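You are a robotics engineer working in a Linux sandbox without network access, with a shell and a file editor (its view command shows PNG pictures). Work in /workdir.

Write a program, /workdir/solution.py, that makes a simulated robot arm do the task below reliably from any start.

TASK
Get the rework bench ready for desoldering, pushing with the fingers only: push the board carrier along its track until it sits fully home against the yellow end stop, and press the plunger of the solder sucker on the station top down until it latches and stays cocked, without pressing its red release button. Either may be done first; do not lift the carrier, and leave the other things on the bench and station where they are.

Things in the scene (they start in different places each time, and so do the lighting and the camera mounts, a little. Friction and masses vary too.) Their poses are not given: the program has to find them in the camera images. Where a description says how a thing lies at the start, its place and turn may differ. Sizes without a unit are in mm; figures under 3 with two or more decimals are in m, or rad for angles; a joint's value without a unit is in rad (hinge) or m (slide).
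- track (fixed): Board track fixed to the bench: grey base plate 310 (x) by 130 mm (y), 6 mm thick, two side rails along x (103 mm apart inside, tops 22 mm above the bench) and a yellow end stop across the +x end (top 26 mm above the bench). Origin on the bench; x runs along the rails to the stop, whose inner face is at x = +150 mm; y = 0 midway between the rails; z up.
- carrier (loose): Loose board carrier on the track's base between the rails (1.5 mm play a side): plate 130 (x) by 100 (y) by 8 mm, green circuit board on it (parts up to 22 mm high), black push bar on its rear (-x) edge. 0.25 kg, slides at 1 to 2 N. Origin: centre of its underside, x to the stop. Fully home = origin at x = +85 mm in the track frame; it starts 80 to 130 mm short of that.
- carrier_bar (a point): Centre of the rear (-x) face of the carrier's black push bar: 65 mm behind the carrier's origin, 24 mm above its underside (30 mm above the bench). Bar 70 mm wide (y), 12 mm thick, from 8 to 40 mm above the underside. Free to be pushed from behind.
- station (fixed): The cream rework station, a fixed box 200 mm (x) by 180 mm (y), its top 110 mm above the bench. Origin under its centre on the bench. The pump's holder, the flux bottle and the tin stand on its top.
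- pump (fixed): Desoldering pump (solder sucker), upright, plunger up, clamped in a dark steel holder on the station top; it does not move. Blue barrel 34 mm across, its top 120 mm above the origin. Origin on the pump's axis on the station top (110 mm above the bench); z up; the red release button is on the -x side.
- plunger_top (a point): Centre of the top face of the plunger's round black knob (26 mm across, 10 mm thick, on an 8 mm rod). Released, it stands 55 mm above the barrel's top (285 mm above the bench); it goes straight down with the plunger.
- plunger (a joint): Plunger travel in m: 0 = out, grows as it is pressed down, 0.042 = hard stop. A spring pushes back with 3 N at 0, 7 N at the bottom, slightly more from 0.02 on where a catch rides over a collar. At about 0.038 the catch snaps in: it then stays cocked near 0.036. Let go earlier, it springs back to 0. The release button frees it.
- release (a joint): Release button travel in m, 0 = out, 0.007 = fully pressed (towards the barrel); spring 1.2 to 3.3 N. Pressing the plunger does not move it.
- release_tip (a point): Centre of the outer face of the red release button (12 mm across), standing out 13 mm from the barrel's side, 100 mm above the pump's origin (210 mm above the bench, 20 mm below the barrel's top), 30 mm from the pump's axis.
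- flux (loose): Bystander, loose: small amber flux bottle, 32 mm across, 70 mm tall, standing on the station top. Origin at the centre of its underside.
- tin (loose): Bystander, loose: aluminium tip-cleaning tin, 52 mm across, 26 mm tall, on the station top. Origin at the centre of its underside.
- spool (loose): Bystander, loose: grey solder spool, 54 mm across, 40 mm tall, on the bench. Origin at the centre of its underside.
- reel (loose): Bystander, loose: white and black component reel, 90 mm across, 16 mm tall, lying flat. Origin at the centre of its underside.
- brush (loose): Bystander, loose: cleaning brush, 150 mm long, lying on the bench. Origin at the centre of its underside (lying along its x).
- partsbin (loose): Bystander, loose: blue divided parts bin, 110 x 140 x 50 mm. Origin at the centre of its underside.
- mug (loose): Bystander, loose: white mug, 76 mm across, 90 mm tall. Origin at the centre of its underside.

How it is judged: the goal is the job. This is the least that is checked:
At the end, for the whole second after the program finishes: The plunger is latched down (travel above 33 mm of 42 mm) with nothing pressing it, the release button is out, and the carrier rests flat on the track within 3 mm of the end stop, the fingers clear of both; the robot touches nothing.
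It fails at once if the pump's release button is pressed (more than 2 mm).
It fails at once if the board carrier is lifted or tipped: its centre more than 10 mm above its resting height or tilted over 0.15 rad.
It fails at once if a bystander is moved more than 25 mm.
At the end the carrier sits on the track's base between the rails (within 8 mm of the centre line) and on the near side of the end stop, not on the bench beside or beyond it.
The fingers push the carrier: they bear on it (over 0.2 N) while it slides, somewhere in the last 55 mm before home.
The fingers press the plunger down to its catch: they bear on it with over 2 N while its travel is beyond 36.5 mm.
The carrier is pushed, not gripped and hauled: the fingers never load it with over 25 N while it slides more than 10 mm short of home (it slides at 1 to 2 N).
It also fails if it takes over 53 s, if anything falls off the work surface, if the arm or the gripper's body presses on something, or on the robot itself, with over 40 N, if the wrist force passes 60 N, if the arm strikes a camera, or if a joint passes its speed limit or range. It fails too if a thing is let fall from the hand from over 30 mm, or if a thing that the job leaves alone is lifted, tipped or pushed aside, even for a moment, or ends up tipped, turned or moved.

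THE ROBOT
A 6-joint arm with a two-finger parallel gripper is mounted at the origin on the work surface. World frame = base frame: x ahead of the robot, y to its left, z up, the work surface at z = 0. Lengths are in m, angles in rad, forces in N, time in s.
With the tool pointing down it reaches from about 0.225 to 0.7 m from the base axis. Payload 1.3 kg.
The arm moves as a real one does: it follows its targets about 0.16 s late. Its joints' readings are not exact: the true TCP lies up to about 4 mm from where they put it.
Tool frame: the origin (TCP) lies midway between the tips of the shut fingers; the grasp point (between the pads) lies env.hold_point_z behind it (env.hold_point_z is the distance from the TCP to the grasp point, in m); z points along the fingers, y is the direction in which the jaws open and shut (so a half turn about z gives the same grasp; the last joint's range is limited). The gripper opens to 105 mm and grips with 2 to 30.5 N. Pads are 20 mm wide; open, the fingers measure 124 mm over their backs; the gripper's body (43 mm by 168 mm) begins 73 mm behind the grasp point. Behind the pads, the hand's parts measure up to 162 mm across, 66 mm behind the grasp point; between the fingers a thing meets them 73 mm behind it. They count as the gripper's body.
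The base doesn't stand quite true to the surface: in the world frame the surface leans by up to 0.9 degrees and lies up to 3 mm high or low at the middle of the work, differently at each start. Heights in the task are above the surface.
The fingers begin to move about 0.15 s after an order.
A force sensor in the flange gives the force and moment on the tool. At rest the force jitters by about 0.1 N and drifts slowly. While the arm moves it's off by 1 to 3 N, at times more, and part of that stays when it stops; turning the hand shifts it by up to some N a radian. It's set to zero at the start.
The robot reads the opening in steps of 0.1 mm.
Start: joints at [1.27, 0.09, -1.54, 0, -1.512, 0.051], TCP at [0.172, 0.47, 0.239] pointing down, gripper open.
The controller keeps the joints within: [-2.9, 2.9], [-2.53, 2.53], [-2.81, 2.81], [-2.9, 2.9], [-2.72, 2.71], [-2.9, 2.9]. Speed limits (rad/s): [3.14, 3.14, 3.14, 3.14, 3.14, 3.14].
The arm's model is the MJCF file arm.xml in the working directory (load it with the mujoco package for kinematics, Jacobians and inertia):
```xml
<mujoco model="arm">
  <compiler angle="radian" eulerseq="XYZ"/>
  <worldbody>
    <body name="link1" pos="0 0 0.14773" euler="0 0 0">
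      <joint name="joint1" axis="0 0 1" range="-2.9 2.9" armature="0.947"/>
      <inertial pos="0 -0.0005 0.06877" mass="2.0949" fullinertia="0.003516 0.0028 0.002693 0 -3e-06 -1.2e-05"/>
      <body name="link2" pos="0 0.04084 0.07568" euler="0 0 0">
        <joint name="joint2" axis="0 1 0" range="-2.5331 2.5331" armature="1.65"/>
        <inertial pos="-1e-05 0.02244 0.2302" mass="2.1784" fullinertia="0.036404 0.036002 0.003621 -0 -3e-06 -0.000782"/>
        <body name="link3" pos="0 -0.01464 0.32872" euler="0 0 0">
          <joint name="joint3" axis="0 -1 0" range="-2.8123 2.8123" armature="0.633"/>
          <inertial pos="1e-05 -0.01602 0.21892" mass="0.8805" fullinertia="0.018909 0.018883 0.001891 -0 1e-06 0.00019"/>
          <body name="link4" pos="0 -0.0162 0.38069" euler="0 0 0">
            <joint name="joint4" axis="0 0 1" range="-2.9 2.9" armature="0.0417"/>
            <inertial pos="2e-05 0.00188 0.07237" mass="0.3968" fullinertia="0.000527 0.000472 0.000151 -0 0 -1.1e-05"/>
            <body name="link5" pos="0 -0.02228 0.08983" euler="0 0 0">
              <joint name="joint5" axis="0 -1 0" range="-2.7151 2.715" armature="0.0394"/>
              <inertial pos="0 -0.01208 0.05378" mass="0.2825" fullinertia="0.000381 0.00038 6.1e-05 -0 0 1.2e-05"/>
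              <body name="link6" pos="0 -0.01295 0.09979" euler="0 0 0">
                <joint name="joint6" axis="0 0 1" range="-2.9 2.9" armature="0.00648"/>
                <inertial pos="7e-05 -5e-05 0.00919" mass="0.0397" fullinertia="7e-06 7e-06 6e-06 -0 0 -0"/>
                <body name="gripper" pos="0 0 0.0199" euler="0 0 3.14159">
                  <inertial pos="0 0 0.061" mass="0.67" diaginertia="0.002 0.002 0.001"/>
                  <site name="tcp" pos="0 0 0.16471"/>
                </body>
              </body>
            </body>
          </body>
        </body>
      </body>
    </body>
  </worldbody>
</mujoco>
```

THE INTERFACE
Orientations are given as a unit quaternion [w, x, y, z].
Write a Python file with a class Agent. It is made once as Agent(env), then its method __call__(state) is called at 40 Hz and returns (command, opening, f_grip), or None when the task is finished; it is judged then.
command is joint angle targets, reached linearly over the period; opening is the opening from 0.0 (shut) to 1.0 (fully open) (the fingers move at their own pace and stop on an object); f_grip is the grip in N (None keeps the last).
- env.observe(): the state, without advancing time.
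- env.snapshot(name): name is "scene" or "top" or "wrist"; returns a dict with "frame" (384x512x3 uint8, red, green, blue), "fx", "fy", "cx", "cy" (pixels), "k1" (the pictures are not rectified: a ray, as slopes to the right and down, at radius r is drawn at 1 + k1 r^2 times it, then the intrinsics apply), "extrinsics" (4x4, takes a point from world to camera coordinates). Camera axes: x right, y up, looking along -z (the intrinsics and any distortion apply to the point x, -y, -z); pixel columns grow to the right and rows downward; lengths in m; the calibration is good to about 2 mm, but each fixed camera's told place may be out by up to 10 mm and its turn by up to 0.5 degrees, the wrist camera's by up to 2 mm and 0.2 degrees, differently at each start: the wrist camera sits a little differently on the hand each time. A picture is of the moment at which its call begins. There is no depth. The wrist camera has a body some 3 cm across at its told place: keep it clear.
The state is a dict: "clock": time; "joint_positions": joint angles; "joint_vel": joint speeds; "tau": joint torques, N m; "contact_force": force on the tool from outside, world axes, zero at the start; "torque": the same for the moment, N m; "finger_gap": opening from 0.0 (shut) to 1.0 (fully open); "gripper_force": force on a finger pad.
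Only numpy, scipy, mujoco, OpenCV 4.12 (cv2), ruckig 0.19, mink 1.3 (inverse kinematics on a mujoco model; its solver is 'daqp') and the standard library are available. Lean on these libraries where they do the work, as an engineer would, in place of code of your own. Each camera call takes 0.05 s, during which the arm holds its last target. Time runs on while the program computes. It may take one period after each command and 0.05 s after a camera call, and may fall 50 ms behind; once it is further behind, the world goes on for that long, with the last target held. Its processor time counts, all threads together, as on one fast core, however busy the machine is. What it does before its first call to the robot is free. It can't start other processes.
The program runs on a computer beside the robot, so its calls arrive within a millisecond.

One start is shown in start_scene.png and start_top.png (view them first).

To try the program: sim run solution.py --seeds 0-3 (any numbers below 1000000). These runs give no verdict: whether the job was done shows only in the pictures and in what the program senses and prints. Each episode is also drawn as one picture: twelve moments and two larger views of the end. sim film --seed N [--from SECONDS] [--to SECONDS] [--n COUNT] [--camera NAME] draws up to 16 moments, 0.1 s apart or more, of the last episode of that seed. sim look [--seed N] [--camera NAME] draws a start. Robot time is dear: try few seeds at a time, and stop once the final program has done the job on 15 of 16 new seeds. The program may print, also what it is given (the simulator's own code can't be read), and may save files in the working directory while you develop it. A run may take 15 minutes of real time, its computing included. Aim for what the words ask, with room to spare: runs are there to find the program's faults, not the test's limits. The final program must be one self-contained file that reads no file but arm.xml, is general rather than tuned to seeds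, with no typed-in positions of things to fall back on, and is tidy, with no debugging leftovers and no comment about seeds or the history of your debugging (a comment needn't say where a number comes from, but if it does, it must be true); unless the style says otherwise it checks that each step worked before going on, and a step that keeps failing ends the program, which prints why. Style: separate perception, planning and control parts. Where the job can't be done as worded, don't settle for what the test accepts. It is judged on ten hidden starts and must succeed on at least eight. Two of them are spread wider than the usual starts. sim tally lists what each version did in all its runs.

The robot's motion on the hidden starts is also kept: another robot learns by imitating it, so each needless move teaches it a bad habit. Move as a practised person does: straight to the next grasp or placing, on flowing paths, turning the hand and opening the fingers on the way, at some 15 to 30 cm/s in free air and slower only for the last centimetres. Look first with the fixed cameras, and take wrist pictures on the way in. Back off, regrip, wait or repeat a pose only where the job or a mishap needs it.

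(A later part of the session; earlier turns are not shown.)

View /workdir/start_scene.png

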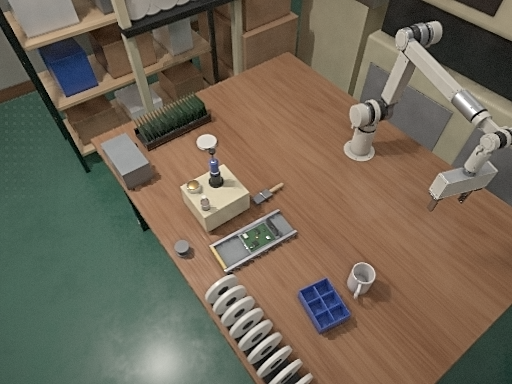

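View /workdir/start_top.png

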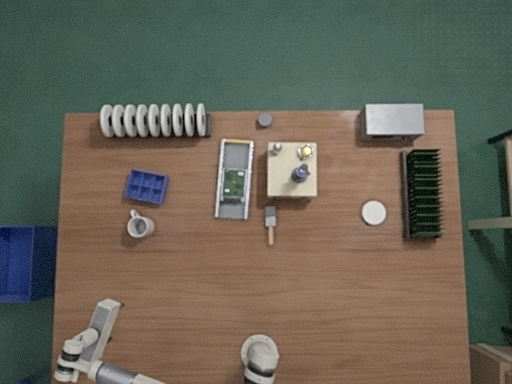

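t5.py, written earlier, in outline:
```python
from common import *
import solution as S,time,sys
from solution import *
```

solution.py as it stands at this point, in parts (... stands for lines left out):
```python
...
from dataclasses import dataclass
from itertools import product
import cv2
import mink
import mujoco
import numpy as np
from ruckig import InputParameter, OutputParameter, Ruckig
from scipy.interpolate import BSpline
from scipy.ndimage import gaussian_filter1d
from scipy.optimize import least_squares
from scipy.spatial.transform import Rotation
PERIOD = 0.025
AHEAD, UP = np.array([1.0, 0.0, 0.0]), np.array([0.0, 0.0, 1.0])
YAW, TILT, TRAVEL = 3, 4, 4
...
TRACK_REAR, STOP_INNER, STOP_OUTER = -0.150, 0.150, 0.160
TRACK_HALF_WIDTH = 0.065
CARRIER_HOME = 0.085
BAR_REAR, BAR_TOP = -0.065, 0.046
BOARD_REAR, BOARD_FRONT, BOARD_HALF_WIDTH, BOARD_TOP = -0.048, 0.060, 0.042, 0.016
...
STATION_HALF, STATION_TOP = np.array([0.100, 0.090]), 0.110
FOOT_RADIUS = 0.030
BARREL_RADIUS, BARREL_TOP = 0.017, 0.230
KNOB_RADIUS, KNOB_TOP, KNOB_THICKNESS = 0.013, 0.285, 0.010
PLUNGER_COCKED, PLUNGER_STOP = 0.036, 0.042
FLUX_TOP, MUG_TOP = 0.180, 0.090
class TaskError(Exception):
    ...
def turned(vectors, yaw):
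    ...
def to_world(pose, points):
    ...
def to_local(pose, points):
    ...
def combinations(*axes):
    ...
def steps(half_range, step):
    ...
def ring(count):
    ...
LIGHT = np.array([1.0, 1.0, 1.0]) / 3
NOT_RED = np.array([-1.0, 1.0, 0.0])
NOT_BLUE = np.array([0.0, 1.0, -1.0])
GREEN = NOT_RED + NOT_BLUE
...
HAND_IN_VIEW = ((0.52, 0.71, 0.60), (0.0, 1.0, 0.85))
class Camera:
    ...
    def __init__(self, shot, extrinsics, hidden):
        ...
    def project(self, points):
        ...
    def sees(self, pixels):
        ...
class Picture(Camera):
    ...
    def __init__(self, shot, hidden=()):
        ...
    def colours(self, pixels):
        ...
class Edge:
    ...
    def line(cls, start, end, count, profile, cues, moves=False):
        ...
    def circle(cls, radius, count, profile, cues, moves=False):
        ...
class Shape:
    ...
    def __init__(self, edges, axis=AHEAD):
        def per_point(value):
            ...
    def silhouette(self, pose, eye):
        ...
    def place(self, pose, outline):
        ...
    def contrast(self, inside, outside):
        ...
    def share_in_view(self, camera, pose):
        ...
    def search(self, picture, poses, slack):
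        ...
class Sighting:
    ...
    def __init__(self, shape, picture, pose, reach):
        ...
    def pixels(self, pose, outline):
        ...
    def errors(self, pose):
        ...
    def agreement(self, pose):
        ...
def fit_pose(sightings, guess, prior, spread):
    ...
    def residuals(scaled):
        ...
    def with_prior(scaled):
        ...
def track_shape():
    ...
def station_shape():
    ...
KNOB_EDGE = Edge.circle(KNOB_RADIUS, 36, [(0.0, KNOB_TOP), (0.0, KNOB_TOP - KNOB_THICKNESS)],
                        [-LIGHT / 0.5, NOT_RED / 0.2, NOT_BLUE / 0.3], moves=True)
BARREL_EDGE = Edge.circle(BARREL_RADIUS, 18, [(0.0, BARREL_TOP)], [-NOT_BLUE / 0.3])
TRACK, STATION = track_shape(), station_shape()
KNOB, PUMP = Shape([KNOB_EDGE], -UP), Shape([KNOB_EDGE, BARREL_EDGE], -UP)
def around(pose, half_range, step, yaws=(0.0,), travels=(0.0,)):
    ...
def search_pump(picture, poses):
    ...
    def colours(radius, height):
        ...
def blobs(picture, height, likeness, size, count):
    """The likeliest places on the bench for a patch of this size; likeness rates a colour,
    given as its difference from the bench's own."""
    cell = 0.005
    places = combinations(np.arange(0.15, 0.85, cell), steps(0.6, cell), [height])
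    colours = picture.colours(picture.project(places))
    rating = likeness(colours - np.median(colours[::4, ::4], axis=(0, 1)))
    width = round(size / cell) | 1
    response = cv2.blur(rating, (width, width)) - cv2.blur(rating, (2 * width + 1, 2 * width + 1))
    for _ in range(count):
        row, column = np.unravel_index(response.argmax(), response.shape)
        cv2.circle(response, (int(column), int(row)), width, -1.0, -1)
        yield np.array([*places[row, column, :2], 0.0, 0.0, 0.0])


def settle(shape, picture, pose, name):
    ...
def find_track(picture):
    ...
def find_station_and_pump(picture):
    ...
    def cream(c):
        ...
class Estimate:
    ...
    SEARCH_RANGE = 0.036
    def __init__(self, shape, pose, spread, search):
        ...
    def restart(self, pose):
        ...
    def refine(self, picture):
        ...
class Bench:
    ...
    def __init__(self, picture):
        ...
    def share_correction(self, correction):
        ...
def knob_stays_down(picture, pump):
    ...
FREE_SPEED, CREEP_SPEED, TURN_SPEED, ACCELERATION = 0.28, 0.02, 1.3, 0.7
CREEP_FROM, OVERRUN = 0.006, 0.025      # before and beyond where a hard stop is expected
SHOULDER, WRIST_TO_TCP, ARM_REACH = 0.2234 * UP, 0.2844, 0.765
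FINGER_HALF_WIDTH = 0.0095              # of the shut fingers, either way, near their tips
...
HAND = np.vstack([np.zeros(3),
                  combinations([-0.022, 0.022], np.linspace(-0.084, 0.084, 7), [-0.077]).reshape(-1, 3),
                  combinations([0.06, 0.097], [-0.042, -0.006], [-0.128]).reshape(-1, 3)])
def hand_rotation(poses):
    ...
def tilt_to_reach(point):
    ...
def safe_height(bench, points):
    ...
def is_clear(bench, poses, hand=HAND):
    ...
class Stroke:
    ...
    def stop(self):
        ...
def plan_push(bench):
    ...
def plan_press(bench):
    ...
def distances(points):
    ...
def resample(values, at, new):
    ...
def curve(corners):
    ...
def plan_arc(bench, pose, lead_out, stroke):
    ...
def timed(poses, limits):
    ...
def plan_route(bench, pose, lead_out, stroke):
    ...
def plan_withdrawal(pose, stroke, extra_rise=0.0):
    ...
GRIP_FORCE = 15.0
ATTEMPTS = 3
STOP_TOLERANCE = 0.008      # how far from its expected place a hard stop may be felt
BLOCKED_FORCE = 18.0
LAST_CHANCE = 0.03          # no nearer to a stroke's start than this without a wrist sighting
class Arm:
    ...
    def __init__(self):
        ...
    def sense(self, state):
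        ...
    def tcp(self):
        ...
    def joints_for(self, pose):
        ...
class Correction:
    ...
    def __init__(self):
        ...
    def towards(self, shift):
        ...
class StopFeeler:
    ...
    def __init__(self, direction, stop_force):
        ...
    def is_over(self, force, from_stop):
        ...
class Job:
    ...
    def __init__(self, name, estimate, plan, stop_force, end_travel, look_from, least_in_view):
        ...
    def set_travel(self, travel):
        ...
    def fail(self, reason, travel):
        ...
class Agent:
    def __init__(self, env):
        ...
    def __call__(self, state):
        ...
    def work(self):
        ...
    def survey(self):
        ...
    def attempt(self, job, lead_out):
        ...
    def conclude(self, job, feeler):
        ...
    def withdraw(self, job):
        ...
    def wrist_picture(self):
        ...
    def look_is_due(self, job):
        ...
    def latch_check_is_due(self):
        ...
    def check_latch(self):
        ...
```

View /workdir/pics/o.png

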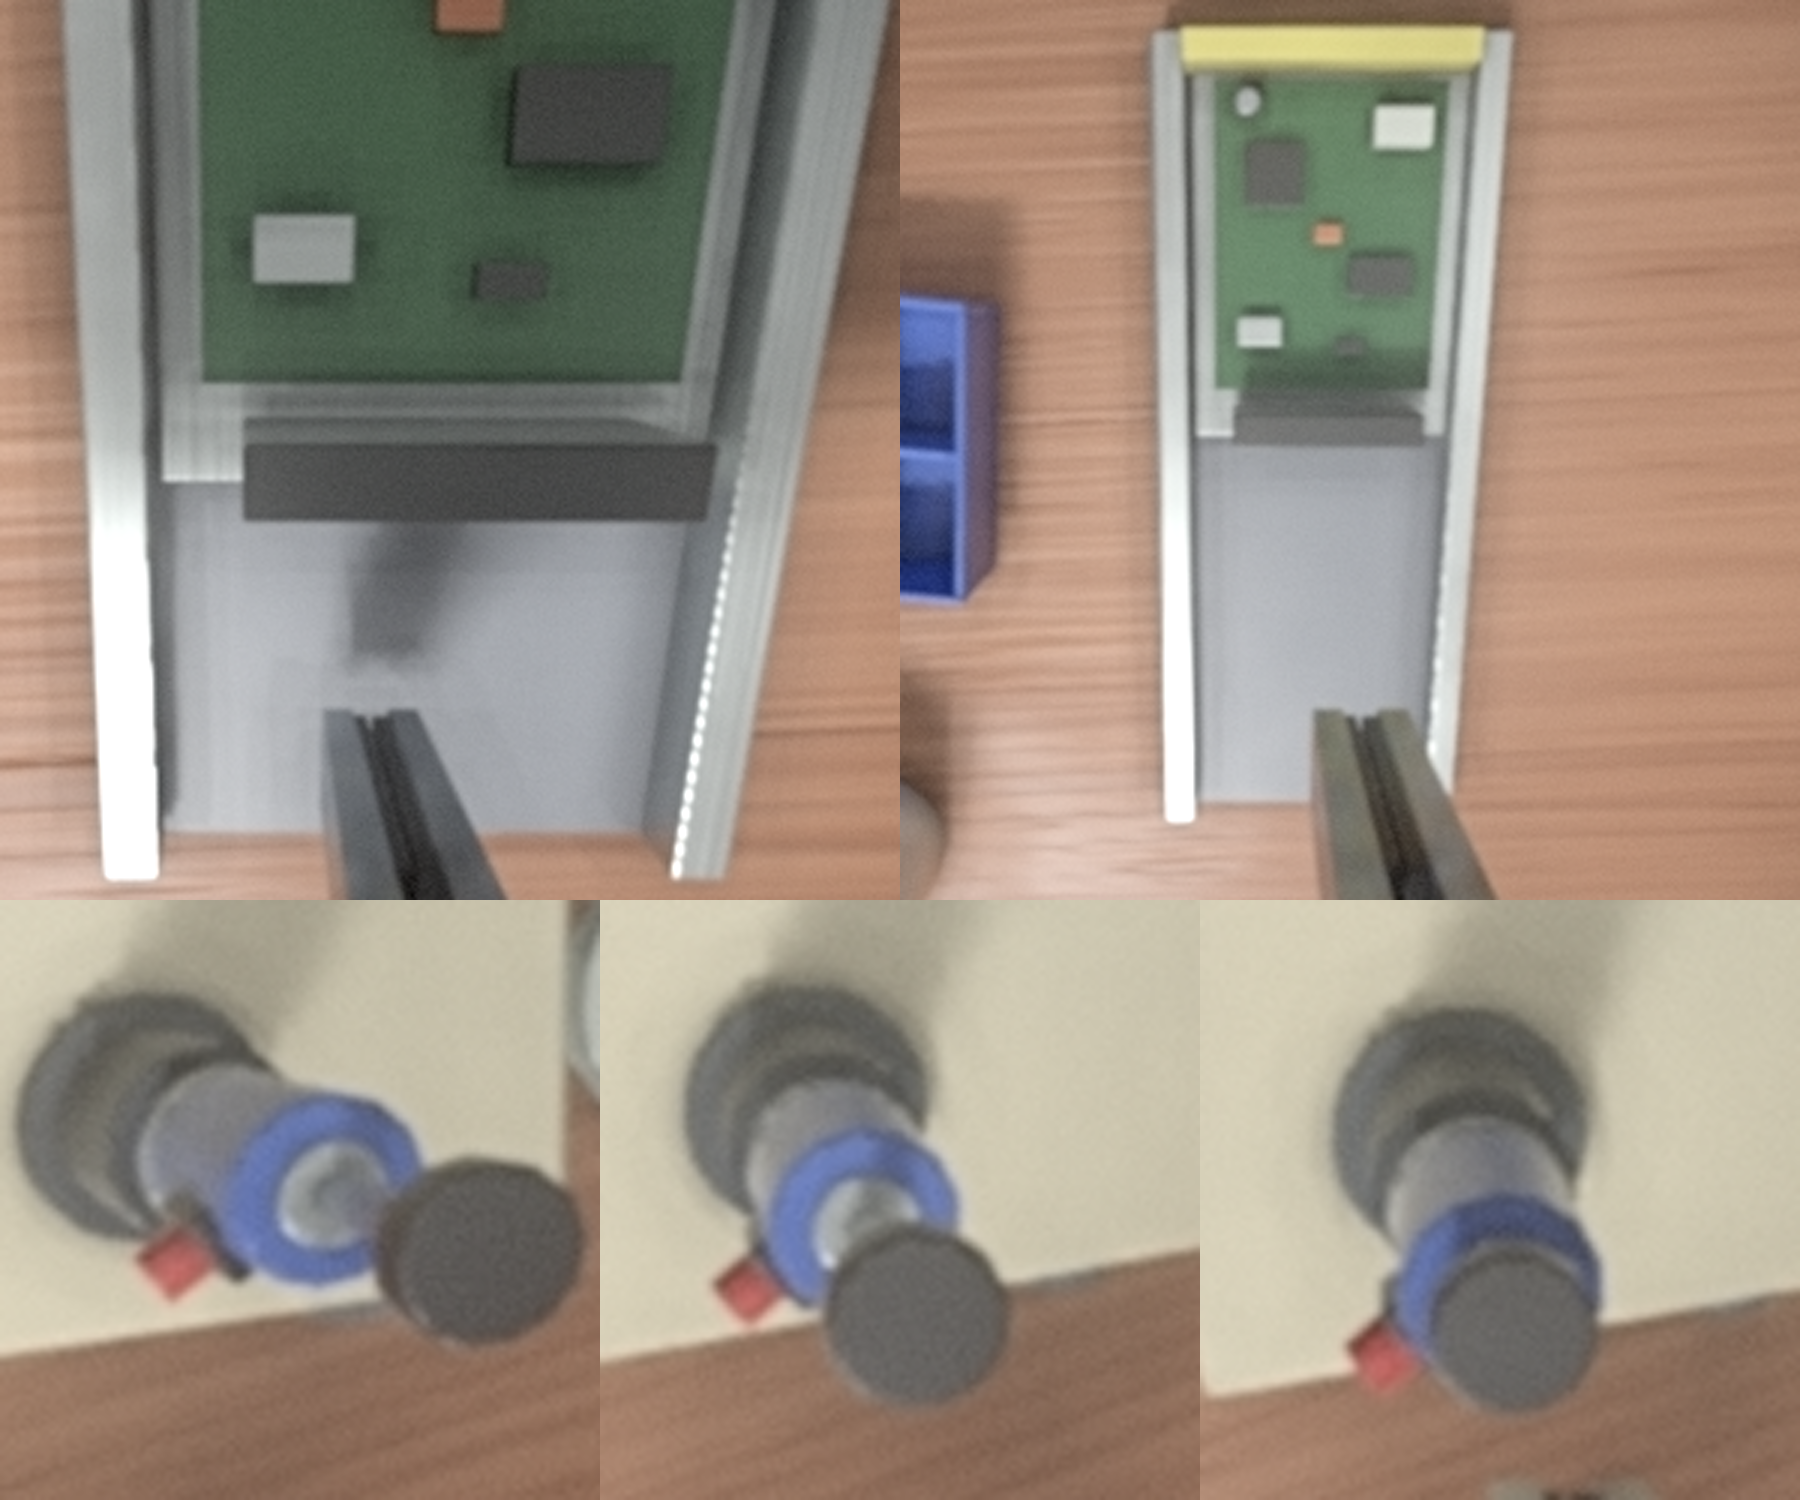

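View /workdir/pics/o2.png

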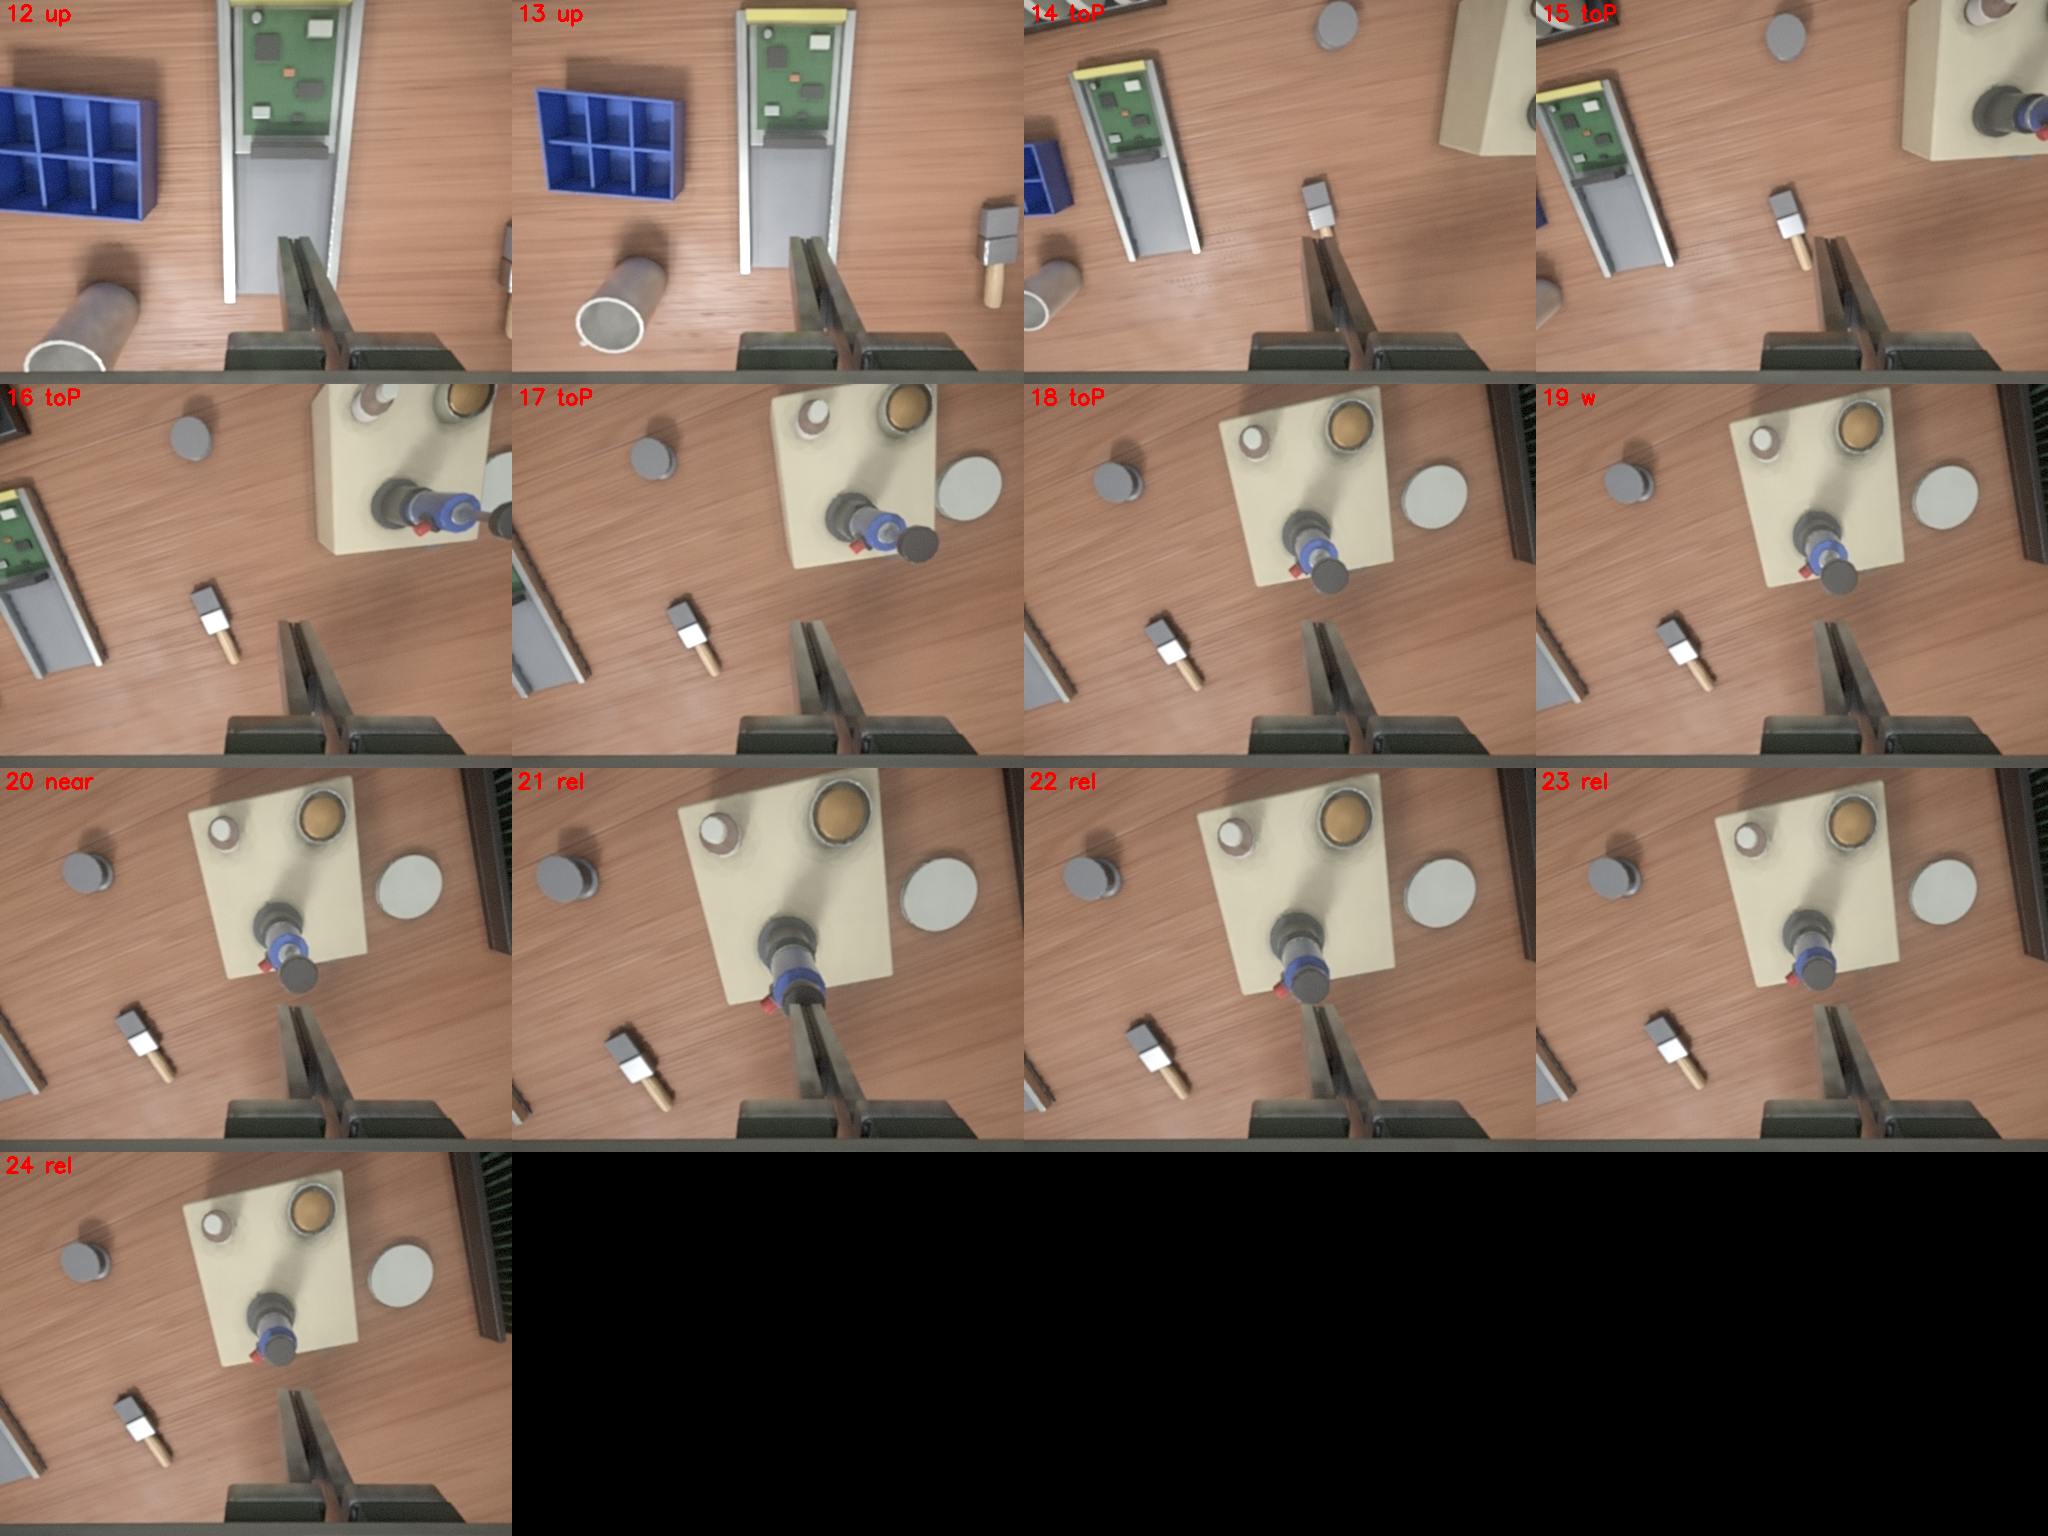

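```bash
cd /workdir; sed -i 's/steps(0.6, cell), \[height\])$/steps(0.6, cell), [height])[:, :, 0]/' solution.py; OMP_NUM_THREADS=1 python t5.py
```

```text
[ 0.6062  0.3134 -0.     -0.0499 -0.0025] [ 0.6446 -0.2673  0.     -0.1698  0.    ] [ 0.6041 -0.2416] 0.29 [np.float64(0.9), np.float64(0.98)] 0.7
[ 0.4837  0.2703 -0.     -0.1724 -0.0117] [ 0.5761 -0.2973  0.      0.0141  0.    ] [ 0.531 -0.302] 0.23 [np.float64(0.87), np.float64(1.0)] 0.69
[ 0.527  -0.1964 -0.      0.1025 -0.0362] [ 0.523   0.0807  0.     -0.4888  0.    ] [0.5181 0.1013] 0.23 [np.float64(0.79), np.float64(1.0)] 0.73
[ 0.5951 -0.0968  0.     -0.2302 -0.0071] [0.5346 0.3063 0.     0.0665 0.    ] [0.507  0.3028] 0.26 [np.float64(0.87), np.float64(0.95)] 0.69
[ 0.5944 -0.1333 -0.     -0.1691 -0.0052] [0.5699 0.1662 0.     0.1168 0.    ] [0.5407 0.1841] 0.26 [np.float64(0.77), np.float64(0.95)] 0.7
[ 0.4965 -0.159  -0.     -0.0767  0.0102] [ 0.6865  0.1043  0.     -0.4236  0.    ] [0.6383 0.0948] 0.24 [np.float64(0.83), np.float64(1.0)] 0.66
[ 0.4964  0.3039 -0.     -0.2375  0.0066] [ 0.6693 -0.2348  0.      0.2543  0.    ] [ 0.6477 -0.2294] 0.24 [np.float64(0.83), np.float64(1.0)] 0.75
[ 0.5447  0.2466 -0.      0.1649 -0.0173] [ 0.5542 -0.2331  0.     -0.5033  0.    ] [ 0.5162 -0.2259] 0.23 [np.float64(0.83), np.float64(1.0)] 0.71
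[ 0.5978 -0.2152 -0.     -0.0676 -0.0303] [0.609  0.1632 0.     0.1174 0.    ] [0.5768 0.1425] 0.26 [np.float64(0.85), np.float64(0.98)] 0.71
[ 0.5232 -0.1581 -0.      0.1635 -0.0049] [ 0.5969  0.2447 -0.     -0.0322  0.    ] [0.584 0.258] 0.27 [np.float64(0.83), np.float64(0.98)] 0.64
[ 0.5312  0.2561 -0.      0.2013  0.0014] [ 0.5117 -0.3003  0.     -0.3734  0.    ] [ 0.4823 -0.2847] 0.23 [np.float64(0.85), np.float64(0.95)] 0.68
[ 0.5604 -0.1415  0.     -0.1828 -0.0425] [0.4149 0.2824 0.     0.0653 0.    ] [0.391 0.271] 0.26 [np.float64(0.86), np.float64(1.0)] 0.69
the station was not found
the station was not found
[ 0.5112 -0.1984  0.      0.1022 -0.0419] [ 0.4982  0.0748 -0.     -0.4813  0.    ] [0.4991 0.1033] 0.18 [np.float64(0.77), np.float64(0.88)] 0.62
[ 0.5908 -0.0794  0.     -0.2205 -0.0124] [ 0.519   0.3129 -0.      0.0568  0.    ] [0.5009 0.3183] 0.18 [np.float64(0.86), np.float64(0.95)] 0.66
the pump was not found
[ 0.5143 -0.1557  0.     -0.0686  0.0019] [ 0.6944  0.1051  0.     -0.4184  0.    ] [0.6509 0.1028] 0.17 [np.float64(0.73), np.float64(0.92)] 0.59
[ 0.4938  0.291   0.     -0.2251 -0.0098] [ 0.6699 -0.2309 -0.      0.2701  0.    ] [ 0.6597 -0.2311] 0.22 [np.float64(0.71), np.float64(0.48)] 0.63
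[ 0.5347  0.2497 -0.      0.1509 -0.0207] [ 0.5603 -0.187   0.     -0.5201  0.    ] [ 0.5111 -0.2128] 0.22 [np.float64(0.96), np.float64(0.62)] 0.6
the pump was not found
[ 0.5318 -0.1497 -0.      0.1717 -0.008 ] [ 0.5968  0.2464 -0.     -0.0251  0.    ] [0.588 0.27 ] 0.22 [np.float64(0.73), np.float64(0.9)] 0.57
[ 0.5197  0.2593 -0.      0.2087 -0.0021] [ 0.5168 -0.2454  0.     -0.4278  0.    ] [ 0.4761 -0.2736] 0.22 [np.float64(0.9), np.float64(0.5)] 0.56
[ 0.5632 -0.148   0.     -0.1891 -0.0365] [ 0.4219  0.2762 -0.      0.0614  0.    ] [0.4055 0.2728] 0.23 [np.float64(0.7), np.float64(0.92)] 0.55
track [1] [ 0.6136  0.2984  0.0058 -0.0453  0.0023] 1 [np.float64(1.0)] view 0.39 t 0.028
track [2] [ 0.6139  0.298   0.0042 -0.049  -0.0033] 1 [np.float64(0.9)] view 0.50 t 0.031
track [3] [ 0.6147  0.2985  0.0043 -0.0527 -0.0034] 1 [np.float64(0.94)] view 0.62 t 0.031
track [5] [ 0.6144  0.2985  0.0042 -0.0525 -0.0031] 1 [np.float64(1.0)] view 0.50 t 0.028
track [7] [ 0.6147  0.2985  0.0049 -0.0532 -0.0037] 1 [np.float64(0.94)] view 0.45 t 0.031
track [2, 5] [ 0.614   0.2984  0.0039 -0.0482 -0.003 ] 2 [np.float64(0.95), np.float64(0.9)] view 0.57 t 0.018
track [3, 6] [ 0.6148  0.2985  0.0046 -0.0529 -0.0037] 2 [np.float64(0.92), np.float64(0.94)] view 0.43 t 0.015
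pump [16] [ 0.6041 -0.2416  0.      0.      0.    ] 0 [] view 0.91 t 0.021
pump [17] [ 0.6072 -0.2652 -0.013  -0.     -0.    ] 1 [np.float64(0.76)] view 1.00 t 0.027
pump [18] [ 0.6103 -0.2579 -0.0072 -0.      0.    ] 1 [np.float64(0.7)] view 1.00 t 0.020
pump [20] [ 0.6102 -0.2573 -0.0073 -0.      0.    ] 1 [np.float64(0.67)] view 0.78 t 0.022
pump [17, 18] [ 0.6072 -0.2652 -0.013  -0.     -0.    ] 1 [np.float64(0.76)] view 1.00 t 0.045
pump [17, 20] [ 0.6072 -0.2652 -0.013  -0.     -0.    ] 1 [np.float64(0.76)] view 1.00 t 0.021
[(17, np.False_), (18, np.False_), (19, np.False_), (20, np.False_), (21, np.False_), (22, np.False_), (23, np.False_), (24, np.False_)]
```

View /workdir/pics/o.png

View /workdir/pics/o2.png

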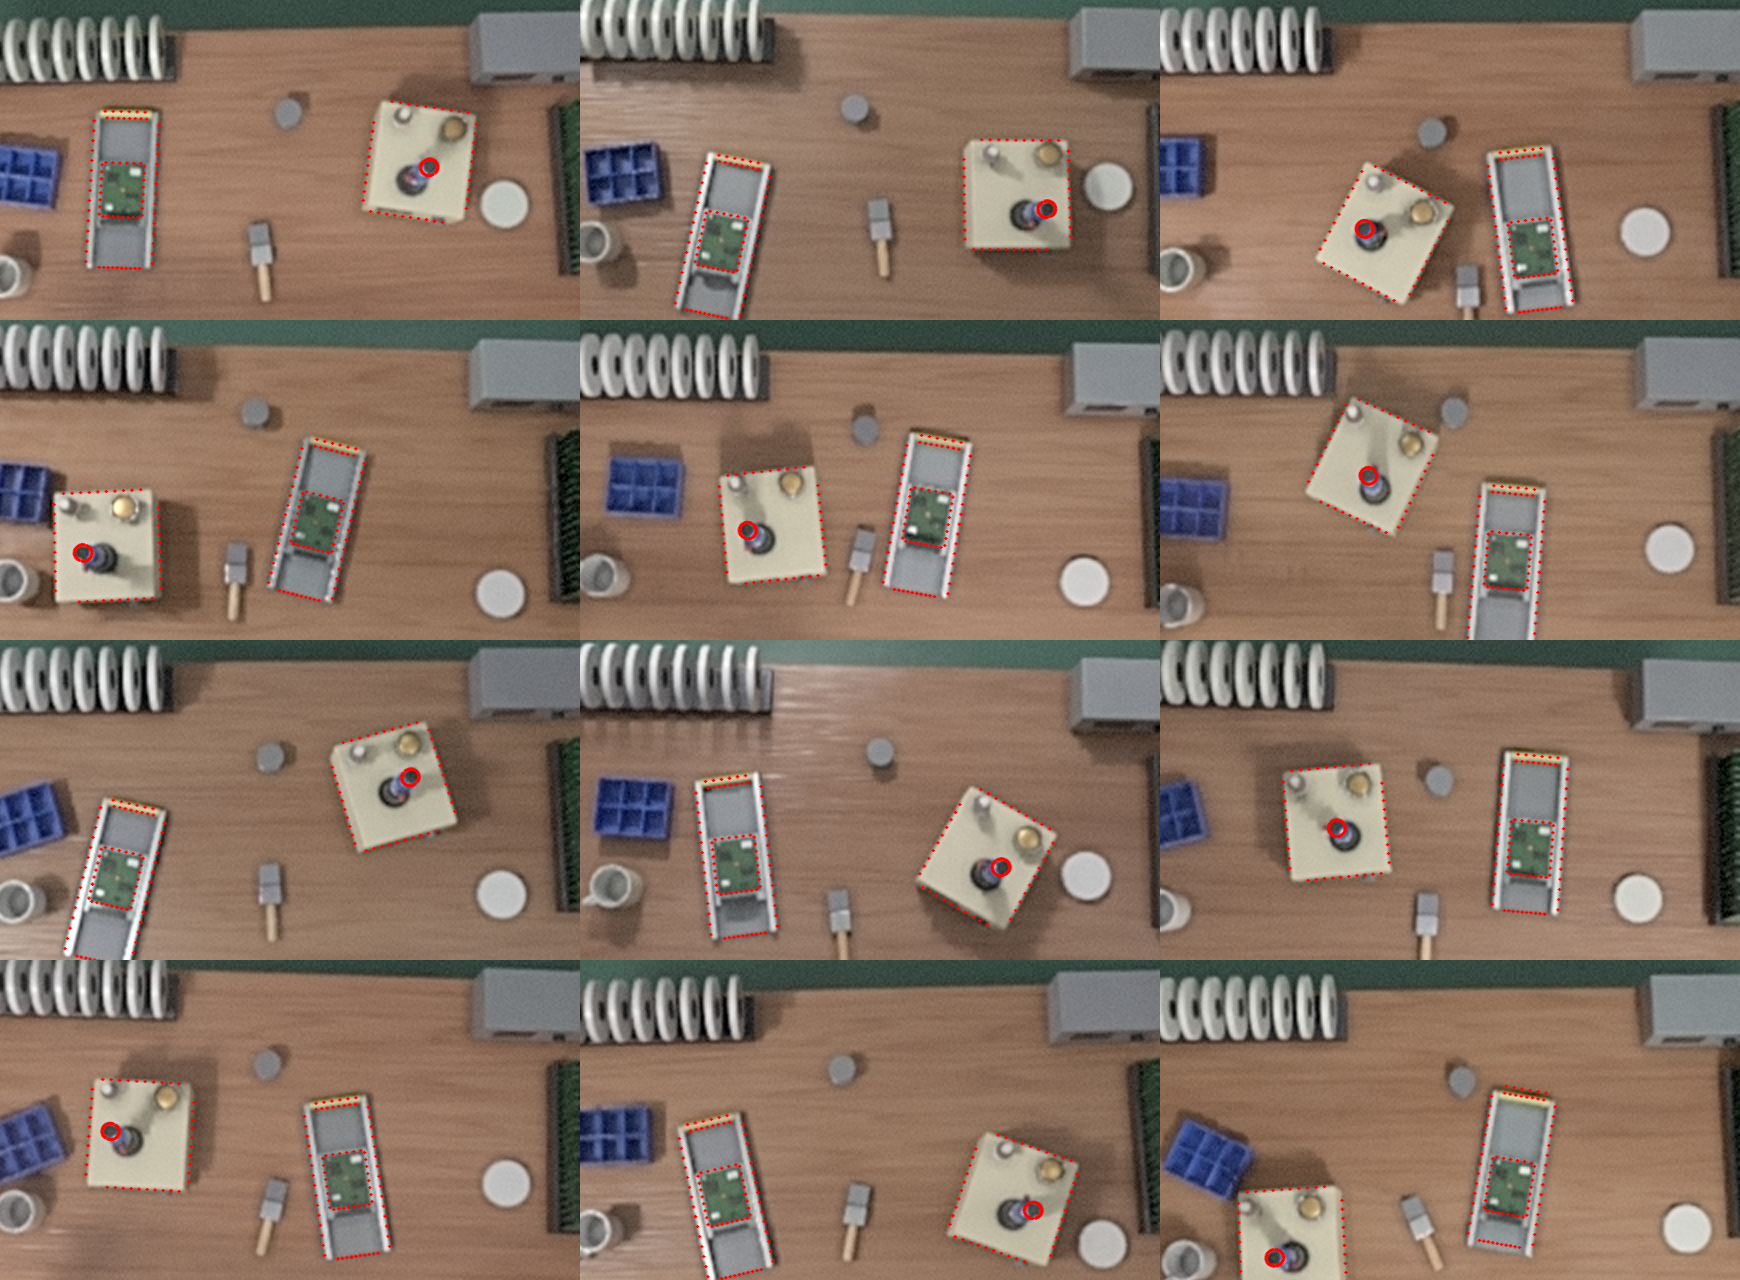

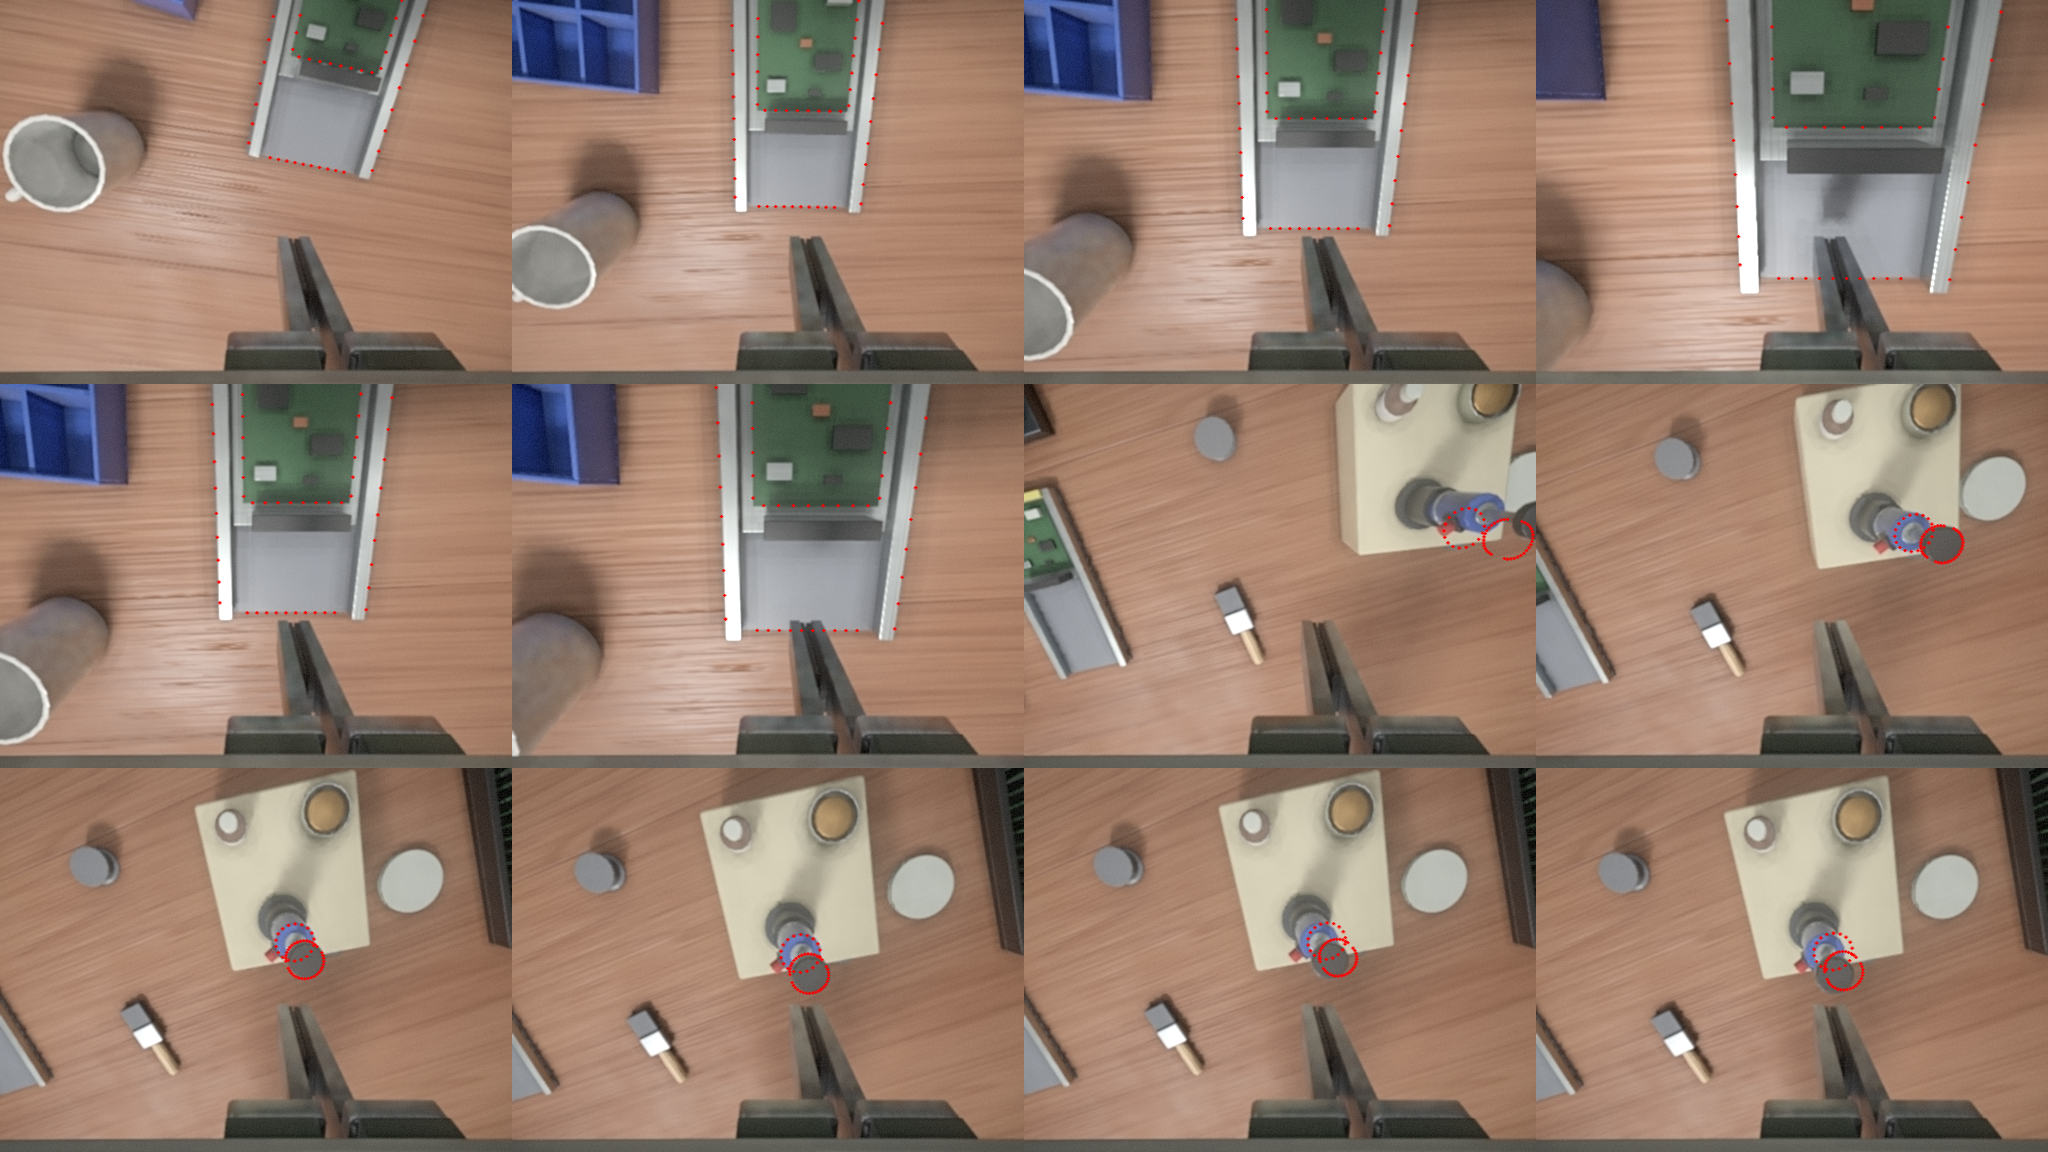

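```bash
cd /workdir; cat > t6.py <<'E'
from t5 import *
log,shots,info=pickle.load(open('data/ex_309.pkl','rb'))
pose=np.array([.6142,-.258,.002,0,0])
for name,sh in(('knob',KNOB),('barrel',Shape([BARREL_EDGE]))):
  ss=[Sighting(sh,Picture(shots[i][1],HAND_IN_VIEW),pose,4) for i in (17,18,20)]
  def r(x):
    out=[]
    for s in ss:
        o=s.outline;s.outline=o+x[3]*1e-3*sh.normals;out.append(s.errors(pose+np.r_[x[:3]*1e-3,0,0]));s.outline=o
    return np.concatenate(out)
  f=least_squares(r,np.zeros(4),loss='cauchy',f_scale=.5);print(name,f.x,[s.found.sum() for s in ss]);print(np.round(f.fun,1))
p=Picture(D[11]['top']);q=find_track(p)
for dq in(0,1):
  q2=q+dq*np.array([-.01,.002,0,0,.01]);s=Sighting(TRACK,p,q2,4);e=np.full(len(s.found),np.nan);e[s.found]=s.errors(q2);print(np.round(e,1))
E
python t6.py
```

```text
knob [-0.1194  0.2757  2.5193 -1.4315] [np.int64(28), np.int64(36), np.int64(35)]
[ 0.4  0.5 -0.  -0.2  0.1 -0.3 -1.  -0.1 -0.6 -0.5 -1.1 -0.9 -0.8 -0.7 -0.2 -0.5  0.2  0.   0.1  1.5 -0.6 -0.2  0.4 -0.2 -0.7  0.8  0.1  0.7  0.6  0.4  0.5
  0.4  0.3  0.5  0.2 -0.1 -0.1 -1.7 -1.7 -1.7 -1.9 -1.5 -0.3  0.1 -0.1 -0.5  0.7  0.7  0.8  0.7  0.5  0.5  0.3  0.5 -0.1 -1.1 -0.7 -0.5 -0.7 -0.2 -1.  -1.4
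 -0.4  0.1 -0.1 -0.3  0.4  0.3  0.7 -0.8  0.7  0.5 -1.3 -1.8 -1.2 -1.2 -0.8 -0.1  0.5  0.9  0.6  0.6  1.   0.9  0.7  0.7  1.   0.4  0.6  0.  -1.8 -1.9 -0.3
 -0.2  0.3 -0.5 -0.1 -0.1 -0.1]
barrel [-0.8832  0.8105 -0.3418 -0.6445] [np.int64(16), np.int64(13), np.int64(13)]
[ 0.   0.3  0.5  0.7 -0.1 -2.8 -2.1  0.9  0.7  0.4 -0.   0.  -0.2  0.3  0.6  0.6 -0.2 -0.3 -0.1  0.6 -1.  -1.2 -0.3  0.1 -0.3 -0.2  0.1 -0.2 -1.   0.   0.2
  0.4  0.3 -1.3 -0.9 -0.3  0.3  0.1 -0.2 -0.2 -0.9 -1. ]
[-0.5 -0.2 -0.2 -0.5  0.2  0.   0.  -0.3 -0.5 -0.8  0.  -0.2 -0.5 -0.5  0.  -0.2 -0.5 -0.5 -0.5  0.   0.  -0.3 -0.3 -0.5 -0.5  0.   0.  -0.2 -0.2 -0.5 -3.5
  nan -3.7  nan -3.8 -3.5  nan -3.5 -3.3 -3.7  1.   0.8  0.5  1.   0.8  0.5  0.8  0.5  1.   0.5  1.   0.5  0.8  0.5  1.   1.2  1.   0.7  1.   0.7 -0.8  0.8
  0.   0.8  0.2  0.7  0.5  0.3 -0.2  0.3  0.8  0.3 -0.3  0.2 -0.2  0.   0.5  0.8  nan -0.5  1.3  1.   1.2  3.7]
[-0.5 -0.5 -0.2  0.  -0.2 -0.3 -0.5 -0.5  0.  -0.2 -0.5 -0.5 -0.2 -0.3 -0.2 -0.5 -0.5 -0.3 -0.2 -0.2  0.3  0.2  0.   0.  -0.3 -0.2  0.3  0.3  0.   0.  -1.
 -1.3 -1.  -1.  -1.2 -1.  -1.3 -1.  -0.7 -1.  -1.5 -1.7 -2.  -1.5 -1.8 -2.   3.   3.   3.5  3.   3.2  3.   3.2  3.   1.2  1.3  1.   1.3  1.   0.8 -0.8  0.8
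  0.2  0.7  0.3  0.8  0.5  0.2 -0.3  0.2  0.7  0.3  0.   0.3 -0.3  0.   0.5  1.   nan -0.5  1.2  0.8  1.2  3.5]
```

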